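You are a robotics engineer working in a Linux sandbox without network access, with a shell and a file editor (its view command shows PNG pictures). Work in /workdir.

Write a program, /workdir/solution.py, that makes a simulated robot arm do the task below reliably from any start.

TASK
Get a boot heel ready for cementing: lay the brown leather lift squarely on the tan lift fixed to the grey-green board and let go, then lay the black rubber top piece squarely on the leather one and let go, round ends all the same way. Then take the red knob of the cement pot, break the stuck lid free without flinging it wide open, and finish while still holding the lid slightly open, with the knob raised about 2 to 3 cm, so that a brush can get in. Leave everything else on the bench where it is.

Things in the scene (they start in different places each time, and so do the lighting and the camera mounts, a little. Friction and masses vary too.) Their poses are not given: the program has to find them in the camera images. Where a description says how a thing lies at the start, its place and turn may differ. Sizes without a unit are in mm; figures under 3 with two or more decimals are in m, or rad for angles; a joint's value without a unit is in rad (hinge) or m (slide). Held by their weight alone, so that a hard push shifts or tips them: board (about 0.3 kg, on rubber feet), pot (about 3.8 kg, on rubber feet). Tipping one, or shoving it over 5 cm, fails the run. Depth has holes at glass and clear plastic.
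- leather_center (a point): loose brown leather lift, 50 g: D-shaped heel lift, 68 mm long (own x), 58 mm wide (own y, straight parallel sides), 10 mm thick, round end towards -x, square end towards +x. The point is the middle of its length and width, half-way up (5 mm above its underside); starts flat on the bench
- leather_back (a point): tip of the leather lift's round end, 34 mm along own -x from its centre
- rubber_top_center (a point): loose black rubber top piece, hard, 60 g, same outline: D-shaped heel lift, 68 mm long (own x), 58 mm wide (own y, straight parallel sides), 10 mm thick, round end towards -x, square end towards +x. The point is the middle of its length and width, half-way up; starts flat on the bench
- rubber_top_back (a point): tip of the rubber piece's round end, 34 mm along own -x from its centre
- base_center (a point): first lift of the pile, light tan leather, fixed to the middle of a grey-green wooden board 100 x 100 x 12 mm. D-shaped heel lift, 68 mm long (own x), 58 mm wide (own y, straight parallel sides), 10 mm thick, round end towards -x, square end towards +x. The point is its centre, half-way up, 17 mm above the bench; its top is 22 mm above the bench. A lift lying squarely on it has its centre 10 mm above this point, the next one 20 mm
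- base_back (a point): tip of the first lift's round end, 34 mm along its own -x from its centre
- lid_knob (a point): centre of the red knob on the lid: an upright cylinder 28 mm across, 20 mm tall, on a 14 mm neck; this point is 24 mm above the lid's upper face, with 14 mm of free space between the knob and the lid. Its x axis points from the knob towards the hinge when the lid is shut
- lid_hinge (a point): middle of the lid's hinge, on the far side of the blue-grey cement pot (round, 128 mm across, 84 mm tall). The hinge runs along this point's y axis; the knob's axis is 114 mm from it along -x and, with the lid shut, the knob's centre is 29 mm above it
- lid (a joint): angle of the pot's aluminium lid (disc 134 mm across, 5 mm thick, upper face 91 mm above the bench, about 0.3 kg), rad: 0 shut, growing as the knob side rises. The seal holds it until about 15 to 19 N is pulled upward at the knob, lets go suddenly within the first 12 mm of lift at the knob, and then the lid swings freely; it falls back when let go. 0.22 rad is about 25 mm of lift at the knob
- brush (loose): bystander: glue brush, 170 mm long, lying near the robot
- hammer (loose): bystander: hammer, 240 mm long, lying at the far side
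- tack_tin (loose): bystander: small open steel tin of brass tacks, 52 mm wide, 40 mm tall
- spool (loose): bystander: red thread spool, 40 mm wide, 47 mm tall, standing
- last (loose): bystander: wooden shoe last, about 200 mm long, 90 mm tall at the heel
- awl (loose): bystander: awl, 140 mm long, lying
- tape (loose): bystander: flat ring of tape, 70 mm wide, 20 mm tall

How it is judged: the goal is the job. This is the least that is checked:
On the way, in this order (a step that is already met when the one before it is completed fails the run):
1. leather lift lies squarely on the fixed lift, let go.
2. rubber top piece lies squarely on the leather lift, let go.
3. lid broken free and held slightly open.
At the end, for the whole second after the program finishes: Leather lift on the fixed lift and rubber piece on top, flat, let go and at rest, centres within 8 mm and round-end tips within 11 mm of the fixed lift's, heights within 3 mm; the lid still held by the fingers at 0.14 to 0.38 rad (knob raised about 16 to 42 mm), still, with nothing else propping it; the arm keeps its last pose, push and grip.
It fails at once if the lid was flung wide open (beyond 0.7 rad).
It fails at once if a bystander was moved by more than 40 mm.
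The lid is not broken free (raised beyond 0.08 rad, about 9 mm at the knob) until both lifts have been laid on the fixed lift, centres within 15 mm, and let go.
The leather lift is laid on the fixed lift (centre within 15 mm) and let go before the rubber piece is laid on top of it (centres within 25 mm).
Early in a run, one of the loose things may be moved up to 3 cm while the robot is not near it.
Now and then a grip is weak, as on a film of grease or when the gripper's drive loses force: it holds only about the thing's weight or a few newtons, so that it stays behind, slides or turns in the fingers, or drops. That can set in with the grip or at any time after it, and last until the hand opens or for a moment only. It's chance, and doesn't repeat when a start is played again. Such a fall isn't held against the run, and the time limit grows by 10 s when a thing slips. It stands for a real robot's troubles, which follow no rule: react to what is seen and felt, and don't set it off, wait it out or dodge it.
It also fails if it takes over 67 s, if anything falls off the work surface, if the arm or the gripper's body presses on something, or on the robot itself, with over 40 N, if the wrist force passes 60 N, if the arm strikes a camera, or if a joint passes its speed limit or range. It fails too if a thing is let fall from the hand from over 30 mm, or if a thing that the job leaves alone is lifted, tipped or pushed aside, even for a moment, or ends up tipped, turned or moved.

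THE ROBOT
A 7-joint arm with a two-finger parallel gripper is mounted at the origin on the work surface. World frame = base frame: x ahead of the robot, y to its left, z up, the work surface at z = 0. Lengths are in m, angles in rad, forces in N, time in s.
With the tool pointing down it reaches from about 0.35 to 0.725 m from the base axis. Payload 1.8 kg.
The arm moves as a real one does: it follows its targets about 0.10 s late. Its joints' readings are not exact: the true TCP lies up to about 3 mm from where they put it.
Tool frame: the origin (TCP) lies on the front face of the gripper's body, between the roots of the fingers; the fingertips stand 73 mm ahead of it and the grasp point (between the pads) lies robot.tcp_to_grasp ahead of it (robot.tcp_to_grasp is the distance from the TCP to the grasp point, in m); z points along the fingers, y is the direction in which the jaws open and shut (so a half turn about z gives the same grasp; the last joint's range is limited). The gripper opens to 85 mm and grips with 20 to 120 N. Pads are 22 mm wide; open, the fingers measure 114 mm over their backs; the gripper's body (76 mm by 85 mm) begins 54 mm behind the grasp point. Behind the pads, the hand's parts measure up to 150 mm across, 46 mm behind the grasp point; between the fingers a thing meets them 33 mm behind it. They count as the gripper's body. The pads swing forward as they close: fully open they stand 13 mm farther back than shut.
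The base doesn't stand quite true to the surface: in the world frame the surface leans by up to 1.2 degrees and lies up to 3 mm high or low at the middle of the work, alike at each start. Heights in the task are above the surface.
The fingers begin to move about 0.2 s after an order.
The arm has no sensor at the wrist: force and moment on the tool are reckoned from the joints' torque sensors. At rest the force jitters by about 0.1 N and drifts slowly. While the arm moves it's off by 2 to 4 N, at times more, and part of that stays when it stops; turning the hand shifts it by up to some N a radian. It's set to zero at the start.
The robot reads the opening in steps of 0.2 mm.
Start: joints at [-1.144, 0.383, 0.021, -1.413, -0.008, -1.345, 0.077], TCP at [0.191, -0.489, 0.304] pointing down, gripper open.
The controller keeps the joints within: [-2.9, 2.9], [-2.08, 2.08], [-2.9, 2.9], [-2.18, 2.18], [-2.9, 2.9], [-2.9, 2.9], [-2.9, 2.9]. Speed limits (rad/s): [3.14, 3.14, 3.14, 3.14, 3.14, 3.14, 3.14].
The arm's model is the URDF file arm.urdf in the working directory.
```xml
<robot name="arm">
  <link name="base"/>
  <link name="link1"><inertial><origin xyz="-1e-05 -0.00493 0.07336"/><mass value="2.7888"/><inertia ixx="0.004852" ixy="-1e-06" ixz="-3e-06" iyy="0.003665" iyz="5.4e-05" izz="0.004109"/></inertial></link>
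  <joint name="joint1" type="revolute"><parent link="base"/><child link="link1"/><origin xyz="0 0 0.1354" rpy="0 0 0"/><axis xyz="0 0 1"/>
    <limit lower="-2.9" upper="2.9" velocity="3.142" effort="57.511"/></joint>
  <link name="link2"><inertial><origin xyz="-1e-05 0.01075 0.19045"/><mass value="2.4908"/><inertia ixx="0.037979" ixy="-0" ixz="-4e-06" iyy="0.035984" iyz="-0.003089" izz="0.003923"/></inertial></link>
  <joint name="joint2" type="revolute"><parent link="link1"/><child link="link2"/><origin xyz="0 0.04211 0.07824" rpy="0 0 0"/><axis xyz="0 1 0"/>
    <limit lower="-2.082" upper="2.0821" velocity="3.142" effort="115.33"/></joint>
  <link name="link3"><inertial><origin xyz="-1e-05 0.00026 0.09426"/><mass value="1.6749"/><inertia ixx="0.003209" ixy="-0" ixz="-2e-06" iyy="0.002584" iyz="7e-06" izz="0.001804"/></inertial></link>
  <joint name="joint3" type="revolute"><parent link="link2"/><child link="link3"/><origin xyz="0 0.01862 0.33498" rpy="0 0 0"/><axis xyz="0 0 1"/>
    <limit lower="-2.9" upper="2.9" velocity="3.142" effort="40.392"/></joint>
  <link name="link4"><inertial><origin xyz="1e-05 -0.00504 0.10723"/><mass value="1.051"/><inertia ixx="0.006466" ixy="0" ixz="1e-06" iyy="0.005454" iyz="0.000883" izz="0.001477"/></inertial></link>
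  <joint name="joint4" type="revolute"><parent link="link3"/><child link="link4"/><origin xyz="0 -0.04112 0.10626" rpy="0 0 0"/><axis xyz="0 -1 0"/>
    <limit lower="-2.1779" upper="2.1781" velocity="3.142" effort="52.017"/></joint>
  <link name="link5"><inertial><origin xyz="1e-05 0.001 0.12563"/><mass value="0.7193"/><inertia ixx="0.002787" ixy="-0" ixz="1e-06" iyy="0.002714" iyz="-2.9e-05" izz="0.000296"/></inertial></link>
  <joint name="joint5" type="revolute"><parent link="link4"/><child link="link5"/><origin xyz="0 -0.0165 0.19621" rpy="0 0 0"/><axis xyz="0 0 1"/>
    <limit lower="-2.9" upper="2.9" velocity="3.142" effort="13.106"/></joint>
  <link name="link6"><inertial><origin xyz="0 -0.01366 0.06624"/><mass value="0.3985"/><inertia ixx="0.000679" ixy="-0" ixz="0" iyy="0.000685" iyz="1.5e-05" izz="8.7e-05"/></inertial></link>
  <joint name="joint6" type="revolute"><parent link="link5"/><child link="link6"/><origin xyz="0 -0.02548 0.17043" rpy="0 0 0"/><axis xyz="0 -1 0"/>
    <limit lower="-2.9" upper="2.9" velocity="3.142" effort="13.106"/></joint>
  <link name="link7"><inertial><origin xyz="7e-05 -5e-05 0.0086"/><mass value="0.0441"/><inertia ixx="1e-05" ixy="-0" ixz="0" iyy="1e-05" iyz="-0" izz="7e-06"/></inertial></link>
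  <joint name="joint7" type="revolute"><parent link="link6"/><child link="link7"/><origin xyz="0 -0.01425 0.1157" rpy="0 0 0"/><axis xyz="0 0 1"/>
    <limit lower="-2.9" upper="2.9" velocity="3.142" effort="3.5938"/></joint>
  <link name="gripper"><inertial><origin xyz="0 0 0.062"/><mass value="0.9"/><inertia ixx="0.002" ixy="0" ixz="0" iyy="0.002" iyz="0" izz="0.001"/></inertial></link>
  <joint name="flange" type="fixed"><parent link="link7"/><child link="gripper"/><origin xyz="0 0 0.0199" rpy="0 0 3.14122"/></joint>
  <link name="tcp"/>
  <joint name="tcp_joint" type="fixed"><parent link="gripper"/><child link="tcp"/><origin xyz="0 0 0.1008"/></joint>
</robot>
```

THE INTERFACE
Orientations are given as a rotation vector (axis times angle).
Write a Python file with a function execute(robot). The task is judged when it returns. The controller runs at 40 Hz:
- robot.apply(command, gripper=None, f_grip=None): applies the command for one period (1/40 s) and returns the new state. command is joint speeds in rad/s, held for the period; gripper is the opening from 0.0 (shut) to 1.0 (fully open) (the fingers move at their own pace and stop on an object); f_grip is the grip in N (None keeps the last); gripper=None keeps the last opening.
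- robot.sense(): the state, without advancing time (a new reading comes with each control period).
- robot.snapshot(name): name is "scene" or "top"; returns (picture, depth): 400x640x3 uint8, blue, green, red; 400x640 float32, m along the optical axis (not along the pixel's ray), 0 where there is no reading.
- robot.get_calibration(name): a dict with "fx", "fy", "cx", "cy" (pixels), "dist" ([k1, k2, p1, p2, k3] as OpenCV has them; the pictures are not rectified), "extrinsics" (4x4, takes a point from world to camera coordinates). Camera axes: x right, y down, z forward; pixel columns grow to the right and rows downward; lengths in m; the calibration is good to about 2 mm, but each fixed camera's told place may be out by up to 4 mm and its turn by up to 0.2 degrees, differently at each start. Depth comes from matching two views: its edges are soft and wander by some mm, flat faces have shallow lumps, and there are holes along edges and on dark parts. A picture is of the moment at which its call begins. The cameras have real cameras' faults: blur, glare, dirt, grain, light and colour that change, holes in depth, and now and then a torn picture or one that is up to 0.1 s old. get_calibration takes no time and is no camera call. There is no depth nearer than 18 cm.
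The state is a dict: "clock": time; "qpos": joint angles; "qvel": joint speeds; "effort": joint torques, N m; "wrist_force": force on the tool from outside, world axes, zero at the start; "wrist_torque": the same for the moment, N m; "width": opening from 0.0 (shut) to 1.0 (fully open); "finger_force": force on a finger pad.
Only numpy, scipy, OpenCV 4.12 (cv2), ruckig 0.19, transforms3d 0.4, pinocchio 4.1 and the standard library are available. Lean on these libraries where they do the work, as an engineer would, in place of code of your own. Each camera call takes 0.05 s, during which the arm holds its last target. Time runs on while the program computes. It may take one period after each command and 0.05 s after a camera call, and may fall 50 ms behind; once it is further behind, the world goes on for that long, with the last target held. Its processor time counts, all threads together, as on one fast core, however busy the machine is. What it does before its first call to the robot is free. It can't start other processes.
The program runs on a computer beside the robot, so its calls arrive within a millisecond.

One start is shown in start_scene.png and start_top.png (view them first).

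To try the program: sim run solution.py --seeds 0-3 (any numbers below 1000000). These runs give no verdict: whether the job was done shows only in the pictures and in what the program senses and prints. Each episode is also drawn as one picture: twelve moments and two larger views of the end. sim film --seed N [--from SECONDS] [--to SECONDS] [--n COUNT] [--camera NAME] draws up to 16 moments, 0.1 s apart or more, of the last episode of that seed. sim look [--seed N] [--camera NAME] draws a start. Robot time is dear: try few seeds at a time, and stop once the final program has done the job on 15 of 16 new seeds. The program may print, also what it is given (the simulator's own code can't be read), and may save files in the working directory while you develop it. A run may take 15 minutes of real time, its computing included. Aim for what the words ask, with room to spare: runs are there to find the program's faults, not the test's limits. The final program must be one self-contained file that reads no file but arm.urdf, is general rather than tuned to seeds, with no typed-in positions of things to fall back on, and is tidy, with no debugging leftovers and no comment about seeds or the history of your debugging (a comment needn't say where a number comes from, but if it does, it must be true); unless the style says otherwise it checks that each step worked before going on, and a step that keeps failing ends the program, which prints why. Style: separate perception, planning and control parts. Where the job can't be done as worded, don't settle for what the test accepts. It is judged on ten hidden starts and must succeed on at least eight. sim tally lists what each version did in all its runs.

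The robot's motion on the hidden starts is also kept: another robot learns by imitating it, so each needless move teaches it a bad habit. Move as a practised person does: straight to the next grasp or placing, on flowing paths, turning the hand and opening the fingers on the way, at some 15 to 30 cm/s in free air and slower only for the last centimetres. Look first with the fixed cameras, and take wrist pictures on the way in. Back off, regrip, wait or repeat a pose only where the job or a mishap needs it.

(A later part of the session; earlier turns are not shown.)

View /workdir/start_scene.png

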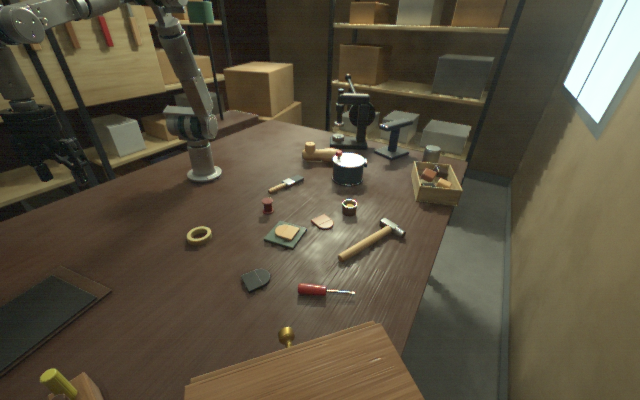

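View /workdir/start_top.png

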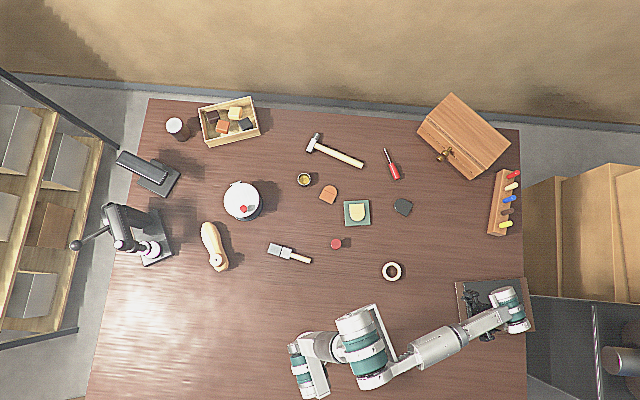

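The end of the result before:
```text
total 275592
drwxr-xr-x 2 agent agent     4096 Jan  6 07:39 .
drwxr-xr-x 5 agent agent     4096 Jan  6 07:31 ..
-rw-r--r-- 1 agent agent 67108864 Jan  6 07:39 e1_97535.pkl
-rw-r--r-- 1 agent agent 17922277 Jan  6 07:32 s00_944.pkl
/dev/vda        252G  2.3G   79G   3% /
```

```bash
cd /workdir; cat > dev/t2.py <<'E'
import pickle,numpy as np,cv2,sys
exec(open('dev/perc.py').read());exec(open('dev/ctl.py').read())
np.set_printoptions(precision=1,suppress=True,linewidth=200)
u=pickle._Unpickler(open('data/e1_97535.pkl','rb'))
try:u.load()
except Exception as e:pass
log=u.metastack[1][1];shots=u.metastack[2];print(len(log),len(shots))
cal=pickle.load(open('data/s00_944.pkl','rb'))['cal']
pickle.dump(dict(log=log,shots=shots,cal=cal),open('data/e1.pk','wb'))
class R:
    def sense(s):return shots[0][1]
arm=Arm(R(),pin.buildModelFromUrdf('arm.urdf'),*plane_frame([-.01175,-.0076,.0081]));arm.q=shots[7][1]['qpos'].copy();q=arm.q
for i,(v,g,f,s) in enumerate(log):
    q=q+v*DT;t=s['clock']
    if t<.8 or 2.9<t<3.3 or 4.6<t<6.4 or 11.5<t<12.8 or 16.6<t<17.3 or i%20==0:
        a,b=arm.pose_of(q),arm.pose_of(s['qpos']);print('%.3f'%t,a[:3]*1000,(b-a)[:3]*1000,s['wrist_force'],'%.1f %.1f'%(s['width']*85,s['finger_force']),g and round(g,2))
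cam=Camera('scene',cal['scene']);T=[]
for n,s,f in shots[8::3]:
    p=arm.R@arm.pose_of(s['qpos'])[:3]+arm.o;x,y=cam.project(p)[0].astype(int)
    T.append(cv2.resize(f[0][y-40:y+25,x-35:x+35],None,fx=5,fy=5,interpolation=cv2.INTER_NEAREST))
while len(T)%5:T.append(T[0]*0)
cv2.imwrite('dev/a.png',np.vstack([np.hstack(T[i:i+5]) for i in range(0,len(T),5)]))
E
python3 dev/t2.py
```

View /workdir/dev/a.png

```text
994 40
0.583 [ 190.3 -490.   220.9] [ 0.3 -0.1  0.2] [ 0.6  0.9 -0.3] 85.1 0.0 0.94
0.608 [ 190.4 -489.9  220.9] [ 0.5 -0.   0.2] [ 1.9  0.8 -0.8] 85.1 0.0 0.94
0.633 [ 190.7 -489.7  220.8] [-0.5 -0.5  0.4] [ 1.   2.  -0.8] 85.1 0.0 0.94
0.658 [ 191.2 -489.2  220.6] [-1.8 -1.5  1. ] [ 1.3  2.3 -0.2] 85.1 0.0 0.94
0.683 [ 192.1 -488.3  220.3] [-2.2 -2.3  1.6] [ 1.2  1.8 -0.4] 85.1 0.0 0.94
0.708 [ 193.4 -487.1  219.8] [-2.6 -3.3  2.1] [-0.6  0.9 -2.1] 85.1 0.0 0.94
0.733 [ 195.2 -485.4  219.2] [-3.6 -4.7  2.9] [-1.3  1.4 -1.5] 85.1 0.0 0.94
0.758 [ 197.4 -483.4  218.4] [-5.2 -7.   3.8] [-1.   1.6 -2.2] 85.1 0.0 0.94
0.783 [ 200.1 -480.9  217.5] [-7.2 -9.6  4.6] [-0.8  2.3 -0.7] 82.5 0.0 0.94
1.083 [ 254.2 -430.1  199.1] [-22.5 -20.9   8.2] [0.6 0.3 1. ] 80.0 0.0 0.94
1.583 [ 353.2 -337.3  165.2] [-18.8 -19.3  10.6] [ 1.1  1.9 -0.9] 80.0 0.0 0.94
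2.083 [ 452.3 -244.4  131.4] [-22.  -17.8   8.6] [ 1.1  4.  -1.4] 80.0 0.0 0.94
2.583 [ 550.8 -152.1   97.8] [-20.6 -17.9   8.7] [ 2.3  3.7 -0.8] 80.0 0.0 0.94
2.908 [ 574.1 -130.2   89.8] [-1.4 -0.8  2.1] [ 0.5  4.3 -0.5] 80.0 0.0 0.94
3.083 [ 574.1 -130.2   89.8] [-0.8 -3.5  1.1] [1.2 5.5 0.6] 80.0 0.0 0.94
3.108 [ 574.1 -130.2   89.7] [-1.1 -4.5  1.2] [ 1.5  4.7 -1. ] 80.0 0.0 0.94
3.133 [ 574.1 -130.2   89.3] [-1.2 -5.   1.7] [ 2.2  4.8 -0.1] 80.0 0.0 0.94
3.158 [ 574.1 -130.2   88.5] [-1.1 -4.3  2.3] [ 3.2  4.3 -0.6] 80.0 0.0 0.94
3.183 [ 574.1 -130.2   87.2] [-1.1 -3.7  3.4] [ 2.1  4.9 -0.2] 80.0 0.0 0.94
3.208 [ 574.1 -130.2   85.3] [-1.2 -3.5  4.9] [2.8 4.1 0.3] 80.0 0.0 0.94
3.233 [ 574.1 -130.2   82.8] [-1.2 -3.5  7. ] [2.6 4.3 0. ] 80.0 0.0 0.94
3.258 [ 574.1 -130.2   79.7] [-1.1 -3.4  9.5] [ 2.8  4.4 -0.1] 80.0 0.0 0.94
3.283 [ 574.1 -130.2   76. ] [-0.6 -3.5 12.2] [1.5 4.9 0.8] 80.0 0.0 0.94
3.733 [ 574.1 -130.2   -2.6] [ 0.5 -2.9  8.1] [ 2.7  4.9 -1.5] 80.0 0.0 0.94
4.233 [ 574.1 -130.2   -5.5] [-0.1 -2.6  2.3] [ 1.7  4.5 -1. ] 80.0 0.0 0.94
4.608 [ 574.1 -130.2  -11.1] [-0.3 -2.2  2. ] [1.  4.  0.5] 80.0 0.0 0.94
4.633 [ 574.1 -130.2  -11.5] [-0.3 -2.2  2. ] [1.2 3.7 0.4] 80.0 0.0 0.94
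4.658 [ 574.1 -130.2  -11.9] [-0.3 -2.2  2. ] [0.9 3.7 0.2] 80.0 0.0 0.94
4.683 [ 574.1 -130.2  -12.3] [-0.3 -2.1  1.9] [0.8 4.4 0. ] 80.0 0.0 0.94
4.708 [ 574.1 -130.2  -12.6] [-0.3 -2.1  1.9] [ 1.5  4.5 -0.6] 80.0 0.0 0.94
4.733 [ 574.1 -130.2  -13. ] [-0.3 -2.1  1.9] [ 1.5  4.8 -0.1] 80.0 0.0 0.94
4.758 [ 574.1 -130.2  -13.4] [-0.3 -2.1  1.9] [1.5 4.8 0.9] 80.0 0.0 0.94
4.783 [ 574.1 -130.2  -13.8] [-0.3 -2.1  1.9] [1.7 5.  0.6] 80.0 0.0 0.94
4.808 [ 574.1 -130.2  -14.1] [-0.3 -2.1  1.9] [2.4 5.2 1.1] 80.0 0.0 0.94
4.833 [ 574.1 -130.2  -14.5] [-0.3 -2.1  1.9] [2.3 4.9 1.7] 80.0 0.0 0.94
4.858 [ 574.1 -130.2  -14.9] [-0.3 -2.1  1.9] [2.8 4.  1.6] 80.0 0.0 0.94
4.883 [ 574.1 -130.2  -15.3] [-0.3 -2.1  1.9] [2.5 3.8 1.9] 80.0 0.0 0.94
4.908 [ 574.1 -130.2  -15.6] [-0.3 -2.   1.9] [1.7 3.7 1.4] 80.0 0.0 0.94
4.933 [ 574.1 -130.2  -16. ] [-0.3 -2.   1.9] [1.5 3.8 0.9] 80.0 0.0 0.94
4.958 [ 574.1 -130.2  -16.4] [-0.3 -2.   1.9] [2.1 3.2 0.5] 80.0 0.0 0.94
4.983 [ 574.1 -130.2  -16.8] [-0.3 -2.   1.9] [1.7 2.5 1. ] 80.0 0.0 0.94
5.008 [ 574.1 -130.2  -17.1] [-0.3 -2.   2.3] [2.2 3.5 2.4] 80.0 0.3 0.94
5.033 [ 574.1 -130.2  -17.5] [-0.4 -2.   2.6] [2.4 3.6 5.5] 80.0 1.8 0.94
5.058 [ 574.1 -130.2  -17.9] [-0.3 -2.   2.9] [1.2 4.  7. ] 80.0 2.7 0.94
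5.083 [ 574.1 -130.2  -17.9] [-0.2 -2.   2.9] [1.1 4.7 9.2] 80.0 4.2 0.94
5.108 [ 574.1 -130.2  -17.9] [-0.2 -2.   2.9] [0.6 4.4 9.8] 80.0 4.2 0.94
5.133 [ 574.1 -130.2  -17.9] [-0.2 -2.   2.9] [ 0.5  4.8 11.4] 80.0 5.1 0.94
5.158 [ 574.1 -130.2  -17.9] [-0.2 -2.   2.9] [ 0.2  4.9 11.2] 80.0 4.9 0.94
5.183 [ 574.1 -130.2  -17.9] [-0.2 -2.   2.9] [-0.1  5.1 11.6] 80.0 5.0 0.94
5.208 [ 574.1 -130.2  -17.9] [-0.2 -2.   2.9] [ 0.   5.  11.7] 80.0 5.0 0.94
5.233 [ 574.1 -130.2  -17.9] [-0.2 -2.   2.9] [-0.1  5.3 11.6] 80.0 4.9 0.94
5.258 [ 574.1 -130.2  -17.9] [-0.2 -2.   2.9] [-0.2  5.3 11.8] 80.0 5.0 0.94
5.283 [ 574.1 -130.2  -17.9] [-0.2 -2.   2.9] [-0.2  5.3 11.5] 80.0 5.0 0.94
5.308 [ 574.1 -130.2  -17.9] [-0.2 -2.   2.9] [-0.2  5.3 11.7] 80.0 5.0 0.94
5.333 [ 574.1 -130.2  -17.9] [-0.2 -2.   2.9] [-0.2  5.4 11.5] 80.0 5.0 0.94
5.358 [ 574.1 -130.2  -17.9] [-0.2 -2.   2.9] [-0.2  5.3 11.6] 80.0 5.0 0.94
5.383 [ 574.1 -130.2  -17.9] [-0.2 -2.   2.9] [-0.2  5.3 11.9] 80.0 5.0 0.0
5.408 [ 574.1 -130.2  -17.7] [-0.2 -2.   2.7] [-0.2  5.1 11.7] 80.0 5.0 0.0
5.433 [ 574.1 -130.2  -17.3] [-0.2 -2.   2.3] [-0.1  5.1 11.8] 80.0 5.0 0.0
5.458 [ 574.1 -130.2  -16.5] [-0.2 -2.   1.6] [-0.2  5.2 11.7] 80.0 5.0 0.0
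5.483 [ 574.1 -130.2  -15.4] [-0.2 -2.   0.4] [-0.2  5.4 11.6] 80.0 5.0 0.0
5.508 [ 574.1 -130.2  -14. ] [-0.2 -2.  -1. ] [-0.2  5.1 11.7] 80.0 5.0 0.0
5.533 [ 574.1 -130.2  -12.5] [-0.2 -2.  -2.5] [ 0.5  5.2 11.3] 80.0 4.7 0.0
5.558 [ 574.1 -130.2  -11. ] [-0.2 -2.  -4. ] [ 1.9  4.7 10.1] 80.0 4.3 0.0
5.583 [ 574.1 -130.2   -9.6] [-0.2 -1.7 -4.6] [ 1.2  5.  15.4] 77.8 7.5 0.0
5.608 [ 574.1 -130.2   -8.5] [-0.2 -1.3 -4.6] [ 0.6  6.2 13.1] 74.5 6.6 0.0
5.633 [ 574.1 -130.2   -7.7] [-0.2 -0.5 -4.3] [ 1.1  5.1 12.5] 71.2 6.1 0.0
5.658 [ 574.1 -130.2   -7.3] [-0.2  0.6 -3.7] [ 1.1  6.4 11.5] 67.6 5.9 0.0
5.683 [ 574.1 -130.2   -7.1] [-0.1  2.  -2.9] [ 1.1  7.9 13. ] 64.1 6.6 0.0
5.708 [ 574.1 -130.2   -7.1] [-0.   2.4 -2. ] [ 1.8  5.4 11.7] 60.6 6.2 0.0
5.733 [ 574.1 -130.2   -7.1] [ 0.   2.  -1.2] [ 1.1  7.9 19.4] 56.9 23.2 0.0
5.758 [ 574.1 -130.2   -7.1] [ 0.2  1.4 -0.9] [ 2.4  5.5 12.6] 56.1 44.5 0.0
5.783 [ 574.1 -130.2   -7.1] [ 0.2  1.3 -0.9] [ 3.1  4.8 11.3] 55.9 40.4 0.0
5.808 [ 574.1 -130.2   -7.1] [ 0.2  1.4 -0.9] [2.4 4.  9. ] 55.9 41.7 0.0
5.833 [ 574.1 -130.2   -7.1] [ 0.2  1.4 -0.8] [ 2.7  3.9 10.2] 55.9 43.8 0.0
5.858 [ 574.1 -130.2   -7.1] [ 0.2  1.5 -0.8] [2.2 3.4 9.8] 55.7 44.5 0.0
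5.883 [ 574.1 -130.2   -7.1] [ 0.2  1.5 -0.8] [2.  4.7 9.7] 55.7 43.7 0.0
5.908 [ 574.1 -130.2   -7.1] [ 0.2  1.5 -0.8] [ 2.   5.2 10.4] 55.7 43.6 0.0
5.933 [ 574.1 -130.2   -7.1] [ 0.2  1.5 -0.8] [2.  4.7 9.7] 55.7 43.4 0.0
5.958 [ 574.1 -130.2   -7.1] [ 0.2  1.5 -0.8] [ 1.6  4.5 10.3] 55.7 44.1 0.0
5.983 [ 574.1 -130.2   -7.1] [ 0.2  1.5 -0.8] [1.  4.5 9.7] 55.7 43.9 0.0
6.008 [ 574.1 -130.2   -7.1] [ 0.2  1.5 -0.8] [ 1.2  4.9 10.2] 55.7 43.9 0.0
6.033 [ 574.1 -130.2   -7.1] [ 0.2  1.5 -0.8] [ 1.2  4.3 10.5] 55.7 43.9 0.0
6.058 [ 574.1 -130.2   -7.1] [ 0.2  1.5 -0.8] [ 1.6  4.3 10.2] 55.7 43.9 0.0
6.083 [ 574.1 -130.2   -7.1] [ 0.2  1.5 -0.8] [ 1.8  4.6 10.6] 55.7 43.8 0.0
6.108 [ 574.1 -130.2   -7.1] [ 0.2  1.5 -0.8] [ 1.6  4.8 10.3] 55.7 43.9 0.0
6.133 [ 574.1 -130.2   -7.1] [ 0.2  1.5 -0.8] [ 1.5  4.7 10.3] 55.7 43.9 0.0
6.158 [ 574.1 -130.2   -7.1] [ 0.2  1.5 -0.8] [ 1.4  4.6 10.1] 55.7 43.9 0.0
6.183 [ 574.1 -130.2   -7.1] [ 0.2  1.5 -0.8] [ 1.3  4.7 10.2] 55.7 43.9 0.0
6.208 [ 574.1 -130.2   -7.1] [ 0.2  1.5 -0.8] [ 1.1  4.7 10.4] 55.7 43.9 0.0
6.233 [ 574.1 -130.2   -7.1] [ 0.2  1.5 -0.8] [ 1.1  4.7 10.1] 55.7 43.9 0.0
6.258 [ 574.1 -130.2   -7.1] [ 0.2  1.5 -0.8] [ 0.8  5.  10.2] 55.7 43.9 0.0
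6.283 [ 574.1 -130.2   -7.1] [ 0.2  1.5 -0.8] [ 0.7  5.  10. ] 55.7 43.9 0.0
6.308 [ 574.1 -130.2   -7.1] [ 0.2  1.5 -0.8] [ 0.7  4.8 10.3] 55.7 43.9 0.0
6.333 [ 574.1 -130.2   -7.1] [ 0.2  1.5 -0.8] [ 0.5  5.1 10.2] 55.7 43.9 0.0
6.358 [ 574.1 -130.2   -7.1] [ 0.2  1.5 -0.8] [ 0.7  5.  10.1] 55.7 43.9 0.0
6.383 [ 574.1 -130.2   -7.1] [ 0.2  1.5 -0.8] [ 0.4  4.8 10.1] 55.7 43.9 0.0
6.883 [ 574.1 -130.2    3. ] [ -0.2   1.5 -10.7] [ 3.3  4.7 -1.4] 55.5 42.4 0.0
7.383 [ 574.1 -130.2   79.8] [-1.4 -2.6 -6.1] [ 1.9  2.8 -0.6] 55.5 42.4 0.0
8.033 [ 587.3 -117.6   79.8] [-10.9 -13.2   3.4] [-0.5  4.   1.1] 55.5 42.4 0.0
8.533 [683.2 -25.3  79.8] [-18.5 -20.    3.4] [-0.5  4.4 -1. ] 55.5 42.4 0.0
9.033 [702.6  -6.6  79.8] [ 0.4 -1.8  1.7] [ 1.7  5.6 -1.6] 55.5 42.4 0.0
9.683 [702.6  -6.6  40. ] [ 0.3 -1.9  4.8] [ 2.9  5.4 -0.8] 55.5 42.4 0.0
10.333 [702.6  -6.6  31.7] [ 0.6 -2.8  7.4] [1.4 4.9 0.2] 55.5 42.4 0.0
10.983 [702.5  -6.6  22.9] [ 0.1 -2.3  0.7] [ 2.8  5.3 -1.1] 55.5 42.4 0.0
11.483 [702.5  -6.6  15.6] [ 0.1 -2.   2.1] [2.8 3.9 0.2] 55.5 42.4 0.0
11.508 [702.5  -6.6  15.3] [ 0.1 -2.   2. ] [ 3.2  4.1 -0.1] 55.5 42.4 0.0
11.533 [702.5  -6.6  14.9] [ 0.1 -2.   2. ] [2.9 3.8 0.1] 55.5 42.4 0.0
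11.558 [702.5  -6.6  14.5] [ 0.1 -2.   2. ] [ 2.3  5.  -0.1] 55.5 42.4 0.0
11.583 [702.5  -6.6  14.1] [ 0.1 -2.   2. ] [ 3.2  5.1 -0.4] 55.5 42.4 0.0
11.608 [702.5  -6.6  13.8] [ 0.1 -1.9  2. ] [ 2.2  5.1 -0.6] 55.5 42.4 0.0
11.633 [702.5  -6.6  13.4] [ 0.1 -1.9  2. ] [ 1.9  4.7 -0.8] 55.5 42.4 0.0
11.658 [702.5  -6.6  13. ] [ 0.1 -1.9  2. ] [ 2.   4.1 -0.5] 55.5 42.4 0.0
11.683 [702.5  -6.6  12.6] [ 0.1 -1.9  2. ] [ 1.6  3.8 -1.1] 55.5 42.4 0.0
11.708 [702.5  -6.6  12.3] [ 0.1 -1.9  2. ] [ 1.6  3.9 -1.3] 55.5 42.4 0.0
11.733 [702.5  -6.6  11.9] [ 0.1 -1.9  2.1] [ 2.4  4.6 -0.5] 55.5 42.8 0.0
11.758 [702.5  -6.6  11.5] [ 0.1 -1.9  2.4] [ 2.2  5.1 -0.8] 55.5 42.5 0.0
11.783 [702.5  -6.6  11.2] [ 0.1 -1.9  2.8] [1.9 4.8 1.3] 55.5 42.8 0.0
11.808 [702.5  -6.6  10.8] [ 0.1 -1.9  3.1] [1.6 4.8 1.4] 55.5 42.7 0.0
11.833 [702.5  -6.6  10.4] [ 0.1 -1.9  3.5] [1.8 4.6 3.1] 55.5 42.9 0.0
11.858 [702.5  -6.6  10. ] [ 0.1 -1.9  3.8] [1.3 4.6 4.1] 55.5 43.1 0.0
11.883 [702.5  -6.6   9.7] [ 0.1 -1.9  4.2] [0.9 4.8 5.2] 55.5 43.3 0.0
11.908 [702.5  -6.6   9.7] [ 0.1 -1.9  4.1] [0.4 5.  6.8] 55.5 43.3 0.0
11.933 [702.5  -6.6   9.7] [ 0.1 -1.9  4.1] [0.1 4.8 7.6] 55.5 43.4 0.0
11.958 [702.5  -6.6   9.7] [ 0.1 -1.9  4.1] [-0.1  4.8  8.2] 55.5 43.5 0.0
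11.983 [702.5  -6.6   9.7] [ 0.1 -1.9  4.1] [-0.2  4.5  8.1] 55.5 43.4 0.0
12.008 [702.5  -6.6   9.7] [ 0.1 -1.9  4.1] [-0.2  4.4  8.2] 55.5 43.4 0.0
12.033 [702.5  -6.6   9.7] [ 0.1 -1.9  4.1] [-0.1  4.2  8.3] 55.5 43.4 0.0
12.058 [702.5  -6.6   9.7] [ 0.1 -1.9  4.1] [-0.3  4.3  8.6] 55.5 43.4 0.0
12.083 [702.5  -6.6   9.7] [ 0.1 -1.9  4.1] [-0.3  4.1  8.4] 55.5 43.4 0.0
12.108 [702.5  -6.6   9.7] [ 0.1 -1.9  4.1] [-0.4  4.1  8.4] 55.5 43.4 0.0
12.133 [702.5  -6.6   9.7] [ 0.1 -1.9  4.1] [-0.4  4.3  8.5] 55.5 43.4 0.0
12.158 [702.5  -6.6   9.7] [ 0.1 -1.9  4.1] [-0.1  4.4  8.5] 55.5 43.4 0.0
12.183 [702.5  -6.6   9.7] [ 0.1 -1.9  4.1] [-0.3  4.3  8.3] 55.5 43.4 0.0
12.208 [702.5  -6.6   9.7] [ 0.1 -1.9  4.1] [-0.3  4.5  8.4] 55.5 43.4 0.0
12.233 [702.5  -6.6   9.8] [ 0.1 -1.9  3.9] [-0.4  4.4  8.5] 55.5 43.4 0.0
12.258 [702.5  -6.6  10.2] [ 0.1 -1.9  3.5] [-0.4  4.5  8.6] 55.5 43.4 0.0
12.283 [702.5  -6.6  10.8] [ 0.1 -1.9  2.9] [-0.3  4.4  8.6] 55.5 43.4 0.0
12.308 [702.5  -6.6  11.6] [ 0.1 -1.9  2.1] [-0.4  4.5  8.6] 55.5 43.4 0.0
12.333 [702.5  -6.6  12.4] [ 0.1 -1.9  1.3] [-0.3  4.3  8.7] 55.5 43.4 0.0
12.358 [702.5  -6.6  13. ] [ 0.1 -1.9  0.7] [-0.3  4.5  8.6] 55.5 43.4 0.0
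12.383 [702.5  -6.6  13.5] [ 0.1 -1.9  0.3] [0.3 4.3 8.1] 55.5 43.4 0.0
12.408 [702.5  -6.6  13.6] [ 0.1 -1.9  0.1] [1.  4.4 8. ] 55.5 43.3 0.0
12.433 [702.5  -6.6  13.6] [ 0.1 -1.9  0.1] [1.6 4.2 8. ] 55.5 43.3 0.0
12.458 [702.5  -6.6  13.6] [ 0.1 -1.9  0.1] [2.  4.4 7.8] 55.5 43.2 0.0
12.483 [702.5  -6.6  13.6] [ 0.1 -1.9  0.1] [2.1 4.5 7.8] 55.5 43.2 0.94
12.508 [702.5  -6.6  13.6] [ 0.  -1.9  0.1] [2.2 4.6 8. ] 55.5 43.2 0.94
12.533 [702.5  -6.6  13.6] [ 0.  -1.9  0.1] [2.1 4.5 7.9] 55.5 43.2 0.94
12.558 [702.5  -6.6  13.6] [ 0.  -1.9  0.1] [2.2 4.5 7.9] 55.5 43.2 0.94
12.583 [702.5  -6.6  13.6] [ 0.  -1.9  0.1] [2.1 4.8 7.9] 55.5 43.2 0.94
12.608 [702.5  -6.6  13.6] [ 0.  -1.9  0.1] [2.1 4.8 8.1] 55.5 43.2 0.94
12.633 [702.5  -6.6  13.6] [ 0.  -1.9  0.1] [2.  4.8 8.3] 55.5 43.2 0.94
12.658 [702.5  -6.6  13.6] [ 0.  -1.9  0.1] [1.8 4.8 8.1] 55.5 43.2 0.94
12.683 [702.5  -6.6  13.6] [-0.  -1.9 -0.6] [1.6 3.9 1.8] 58.0 0.4 0.94
12.708 [702.5  -6.6  13.6] [-0.3 -1.2 -1.6] [ 1.8  4.3 -2.2] 61.4 0.0 0.94
12.733 [702.5  -6.6  13.6] [-0.6 -0.6 -1.7] [ 1.1  5.5 -0.4] 64.9 0.0 0.94
12.758 [702.5  -6.6  13.6] [-0.7 -1.1 -1.1] [-0.8  5.8  1. ] 68.4 0.0 0.94
12.783 [702.5  -6.6  13.6] [-0.7 -2.6 -0.5] [ 0.1  5.2 -0.3] 71.8 0.0 0.94
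12.983 [702.5  -6.6  13.6] [-1.  -0.4 -1.4] [ 2.9  4.6 -1. ] 80.0 0.0 0.94
13.483 [702.6  -6.6  47.2] [ -1.8  -2.1 -20.4] [ 1.8  5.9 -1.5] 80.0 0.0 0.94
14.133 [700.4  -5.6  89.8] [ 1.8 -3.7  0.1] [ 1.4  5.4 -1.4] 80.0 0.0 0.94
14.633 [603.7  40.8  89.8] [ 26.3 -13.2   3.3] [2.4 4.1 0.5] 80.0 0.0 0.94
15.133 [523.8  79.1  89.8] [5.7 0.3 3.6] [0.9 1.4 0.3] 80.0 0.0 0.94
15.783 [523.7  79.1  25. ] [ 1.5 -2.5 25.6] [ 0.6  1.4 -1.2] 80.0 0.0 0.94
16.283 [523.7  79.1  -3.1] [ 1.1 -3.1  1.4] [0.6 1.3 0.5] 80.0 0.0 0.94
16.608 [523.7  79.1 -11.1] [ 0.6 -2.7  3.4] [0.4 2.1 1.2] 80.0 0.0 0.94
16.633 [523.7  79.1 -11.8] [ 0.6 -2.6  3.4] [0.3 2.7 0.9] 80.0 0.0 0.94
16.658 [523.7  79.1 -12.6] [ 0.6 -2.5  3.4] [0.1 2.1 1.6] 80.0 0.0 0.94
16.683 [523.7  79.1 -13.3] [ 0.5 -2.5  3.4] [-0.2  0.8  1.8] 80.0 0.0 0.94
16.708 [523.7  79.1 -14.1] [ 0.5 -2.4  3.3] [-0.1  1.   1.7] 80.0 0.0 0.94
16.733 [523.7  79.1 -14.8] [ 0.5 -2.4  3.3] [0.1 0.9 1.4] 80.0 0.0 0.94
16.758 [523.7  79.1 -15.6] [ 0.5 -2.3  3.3] [1.1 0.9 0.4] 80.0 0.0 0.94
16.783 [523.7  79.1 -16.3] [ 0.5 -2.3  3.3] [ 0.9 -0.4  0.3] 80.0 0.0 0.94
16.808 [523.7  79.1 -17.1] [ 0.5 -2.3  3.3] [-0.4  0.2  0.5] 80.0 0.0 0.94
16.833 [523.7  79.1 -17.8] [ 0.5 -2.2  3.3] [-0.1  1.5  0.6] 80.0 0.0 0.94
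16.858 [523.7  79.1 -18.6] [ 0.5 -2.2  3.3] [1.1 2.9 0.4] 80.0 0.0 0.94
16.883 [523.7  79.1 -19.3] [ 0.5 -2.2  3.9] [0.3 2.3 7.6] 80.0 3.0 0.94
16.908 [523.7  79.1 -19.3] [ 0.5 -2.2  3.8] [-0.6  1.8 10.1] 80.0 5.1 0.94
16.933 [523.7  79.1 -19.3] [ 0.4 -2.2  3.7] [-1.7  3.  16.6] 80.0 8.5 0.94
16.958 [523.7  79.1 -19.3] [ 0.4 -2.1  3.7] [-2.7  2.1 15.8] 80.0 7.9 0.94
16.983 [523.7  79.1 -19.3] [ 0.4 -2.1  3.7] [-3.7  0.3 17.8] 80.0 8.7 0.94
17.008 [523.7  79.1 -19.3] [ 0.4 -2.   3.7] [-3.8  0.2 16.3] 80.0 8.0 0.94
17.033 [523.7  79.1 -19.3] [ 0.4 -2.   3.7] [-3.4  0.4 17.1] 80.0 8.2 0.94
17.058 [523.7  79.1 -19.3] [ 0.4 -2.   3.7] [-3.8  0.8 17.5] 80.0 8.4 0.94
17.083 [523.7  79.1 -19.3] [ 0.4 -2.   3.7] [-3.9  0.7 17.6] 80.0 8.5 0.94
17.108 [523.7  79.1 -19.3] [ 0.4 -2.   3.7] [-4.1  1.3 18.3] 80.0 8.9 0.94
17.133 [523.7  79.1 -19.3] [ 0.4 -2.   3.7] [-4.2  1.4 18.1] 80.0 8.7 0.94
17.158 [523.7  79.1 -19.3] [ 0.4 -2.   3.7] [-4.   1.4 18.2] 80.0 8.6 0.94
17.183 [523.7  79.1 -19.3] [ 0.4 -2.   3.7] [-4.2  1.5 18. ] 80.0 8.6 0.94
17.208 [523.7  79.1 -19.3] [ 0.4 -2.   3.7] [-4.2  1.8 17.9] 80.0 8.6 0.0
17.233 [523.7  79.1 -19.1] [ 0.4 -2.   3.5] [-4.1  1.6 18.2] 80.0 8.7 0.0
17.258 [523.7  79.1 -18.7] [ 0.4 -2.   3.1] [-4.2  1.4 17.9] 80.0 8.6 0.0
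17.283 [523.7  79.1 -18. ] [ 0.4 -2.   2.3] [-3.9  1.6 18.2] 80.0 8.7 0.0
17.783 [523.7  79.1  -7.6] [ 0.1 -2.8 -1. ] [2.  3.4 7.5] 56.5 46.1 0.0
18.283 [523.7  79.1  -7.6] [-0.5 -2.8 -1.4] [1.6 1.4 4.6] 57.6 6.2 0.0
18.933 [523.7  79.1  44.5] [ -1.   -2.2 -22.5] [ 1.2 -0.7 -2.2] 56.3 42.6 0.0
19.433 [523.7  79.1  79.8] [-0.3 -2.1 -0.1] [ 2.5  0.9 -2.8] 56.3 42.6 0.0
20.083 [575.8  54.2  79.8] [-21.   13.1   3.9] [-0.6  1.8 -0.2] 56.3 42.6 0.0
20.583 [688.2   0.3  79.8] [-17.8   8.5   3.9] [3.1 3.1 0.2] 56.3 42.6 0.0
21.233 [702.6  -6.6  79.8] [ 0.4 -0.9  1.2] [ 2.7  4.7 -1.3] 56.3 42.6 0.0
21.733 [702.6  -6.6  49.4] [ 0.3 -1.5  1.5] [ 1.7  5.8 -1.1] 56.3 42.6 0.0
22.383 [702.6  -6.6  37.2] [ 0.6 -2.3  8.6] [2.5 5.4 0.9] 56.3 42.6 0.0
23.033 [702.6  -6.6  32.2] [ 0.1 -2.1  0.8] [1.4 7.  0.5] 56.3 42.6 0.0
23.533 [702.5  -6.6  24.8] [ 0. -2.  2.] [ 2.3  6.3 -0.5] 56.3 42.6 0.0
24.033 [702.5  -6.6  19.5] [ 0.1 -1.9  4.1] [0.2 5.7 8.4] 56.3 43.6 0.0
24.533 [702.5  -6.6  23.5] [ 0.  -1.9  0.2] [1.8 5.9 7.4] 56.3 43.6 0.94
25.033 [702.5  -6.6  23.5] [-1.1 -2.9 -1.2] [ 2.9  5.  -0.8] 80.0 0.0 0.94
25.533 [702.6  -6.6  56.2] [ -1.6  -3.7 -19.4] [ 1.9  5.  -2.8] 80.0 0.0 0.94
26.183 [698.7  -5.   91.5] [ 3.6 -3.8 -1. ] [ 1.6  5.  -3.2] 80.0 0.0 0.94
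26.683 [595.4  38.6 136.5] [ 26.2 -11.7  -6.7] [ 3.6  6.1 -0.1] 80.0 0.0 0.94
27.183 [476.6  88.6 188.1] [ 25.2 -10.9  -5.8] [ 1.6  5.4 -1.6] 80.0 0.0 0.94
Traceback (most recent call last):
  File "/workdir/dev/t2.py", line 18, in <module>
    for n,s,f in shots[8::3]:
        ^^^^^
ValueError: too many values to unpack (expected 3)
```

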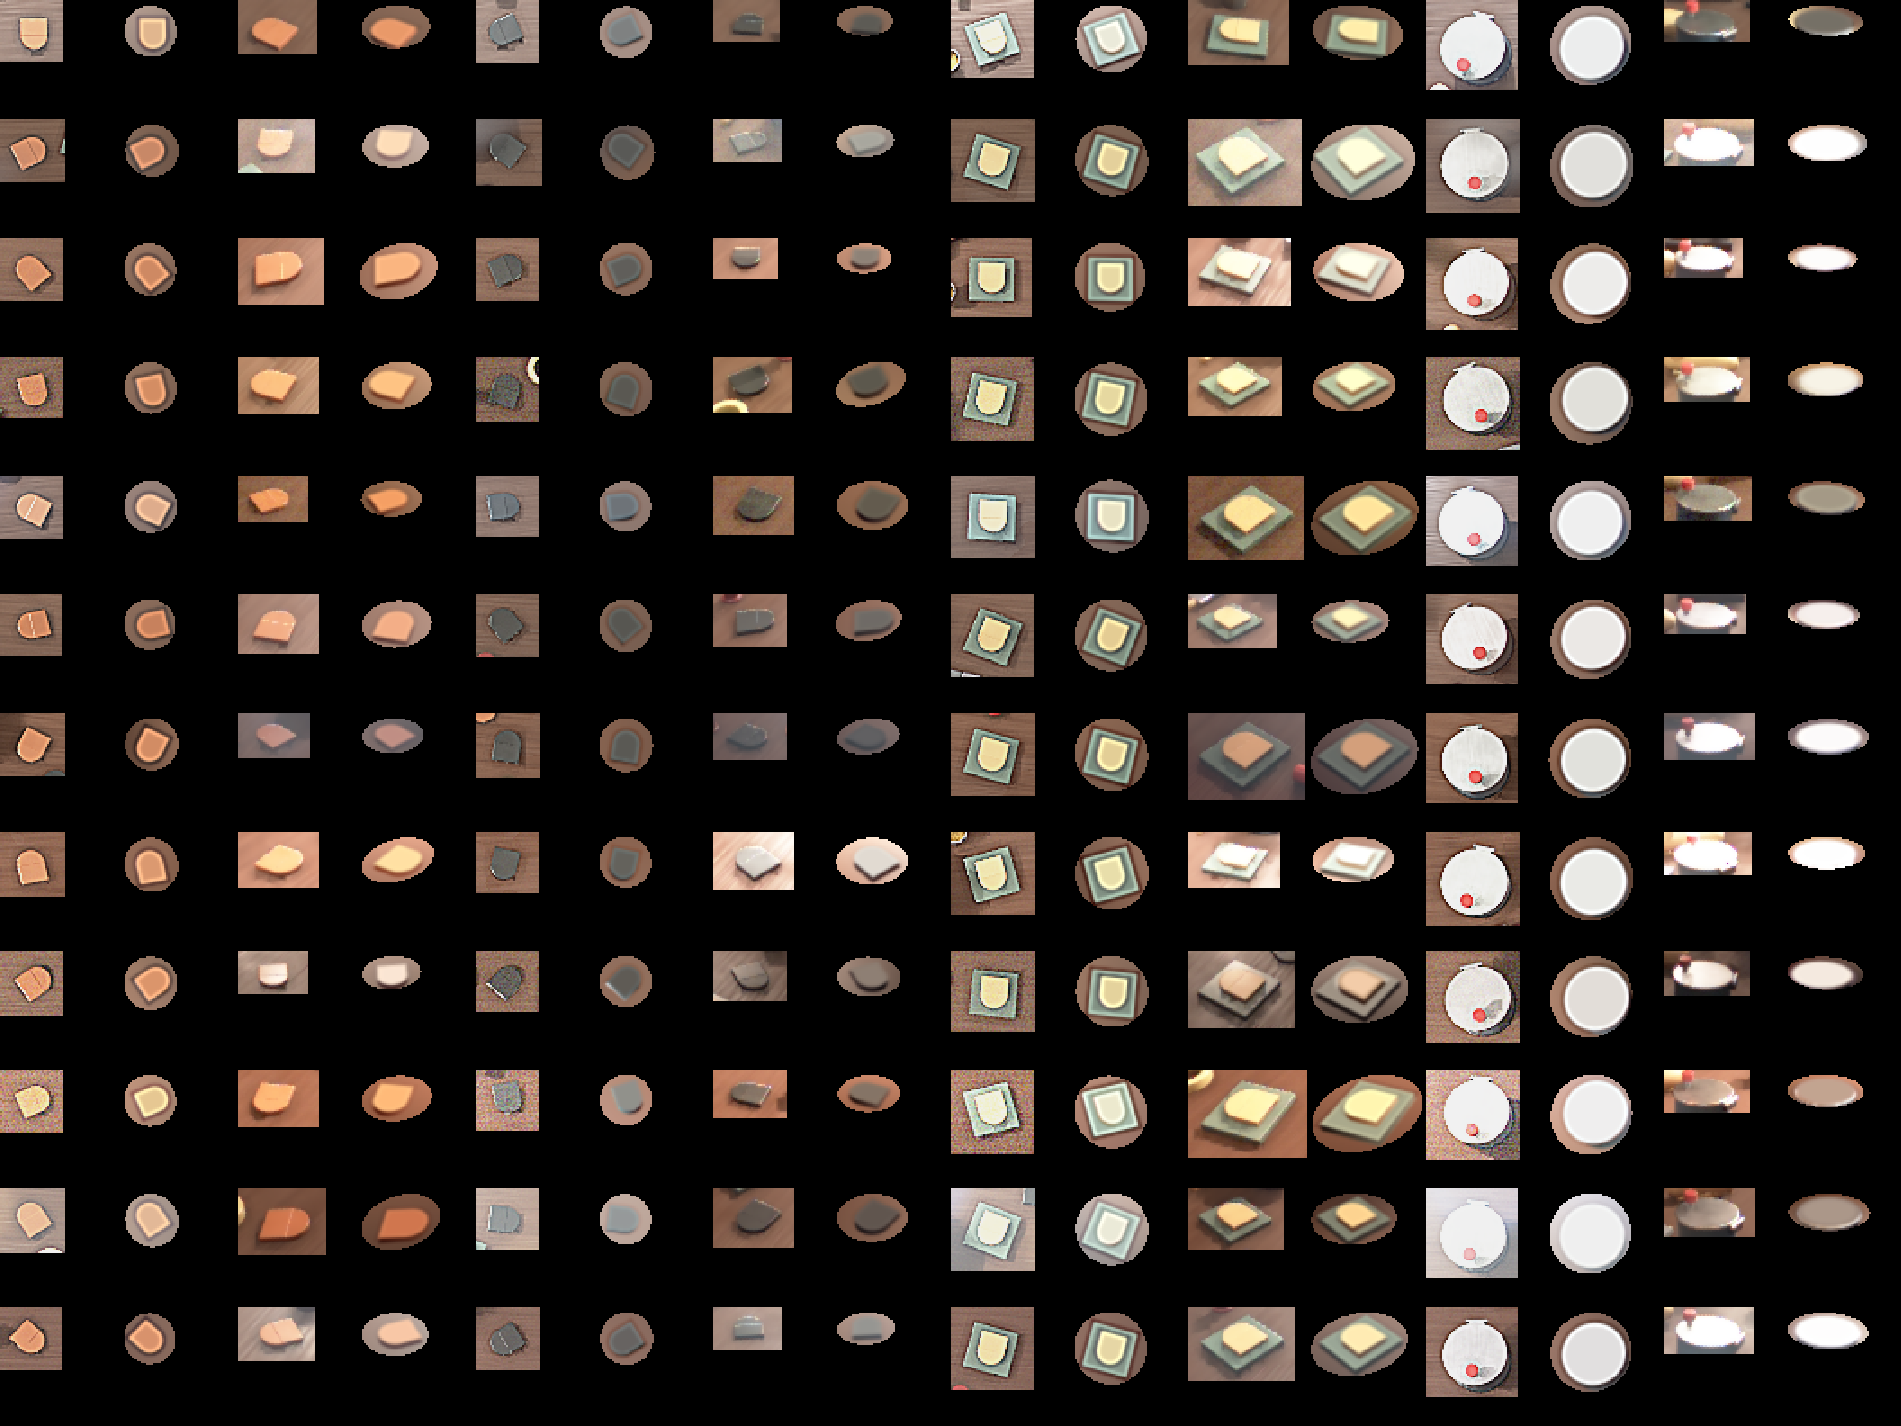

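```bash
cd /workdir; sed -i 's/shots=u.metastack\[2\];/shots=[s for s in u.metastack[2]+u.stack if isinstance(s,tuple) and len(s)==3];print([len(m) for m in u.metastack],len(u.stack));/' dev/t2.py; python3 dev/t2.py | sed -n '1,2p;$p'
```

View /workdir/dev/a.png

```text
[1, 4, 40] 5
994 38
27.183 [476.6  88.6 188.1] [ 25.2 -10.9  -5.8] [ 1.6  5.4 -1.6] 80.0 0.0 0.94
```

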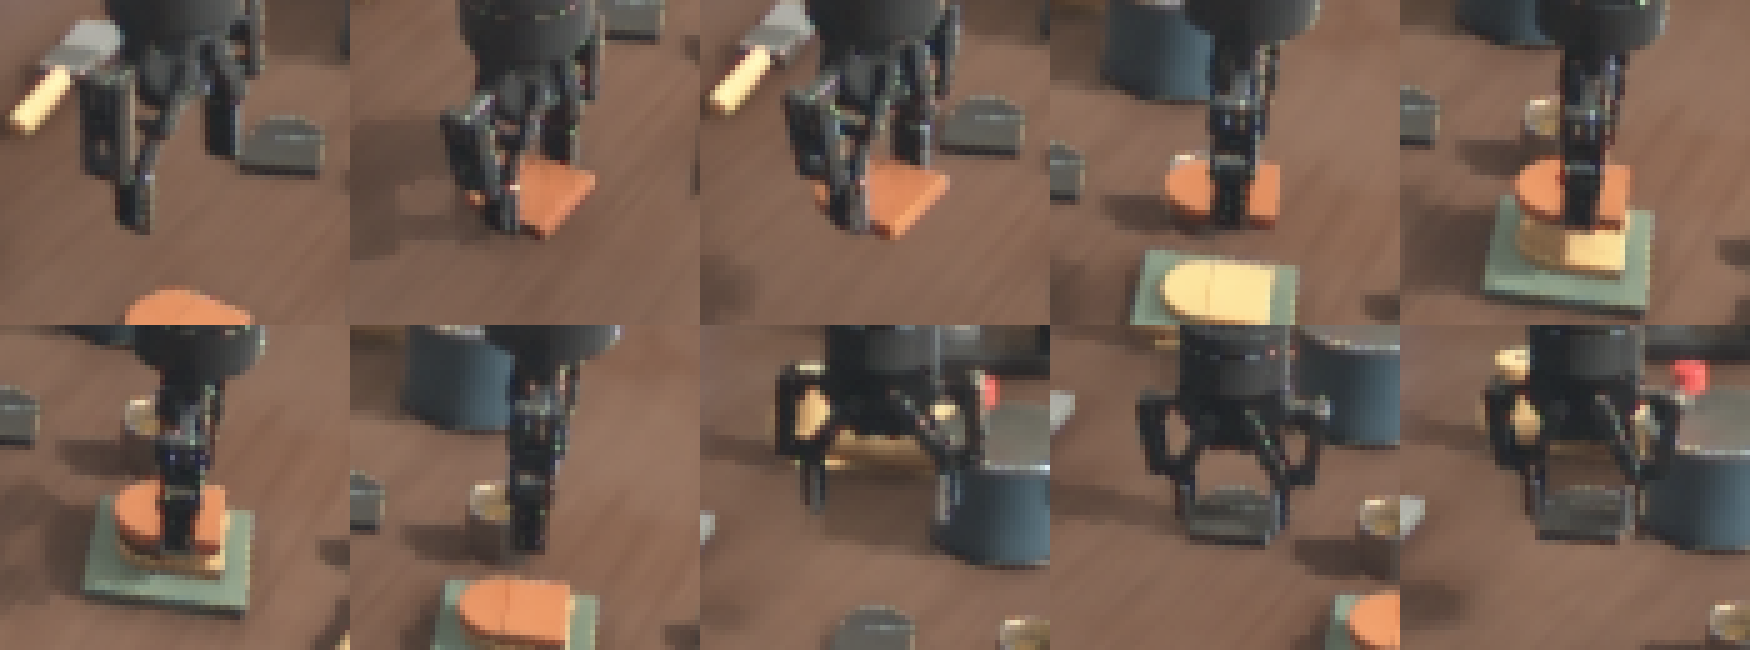

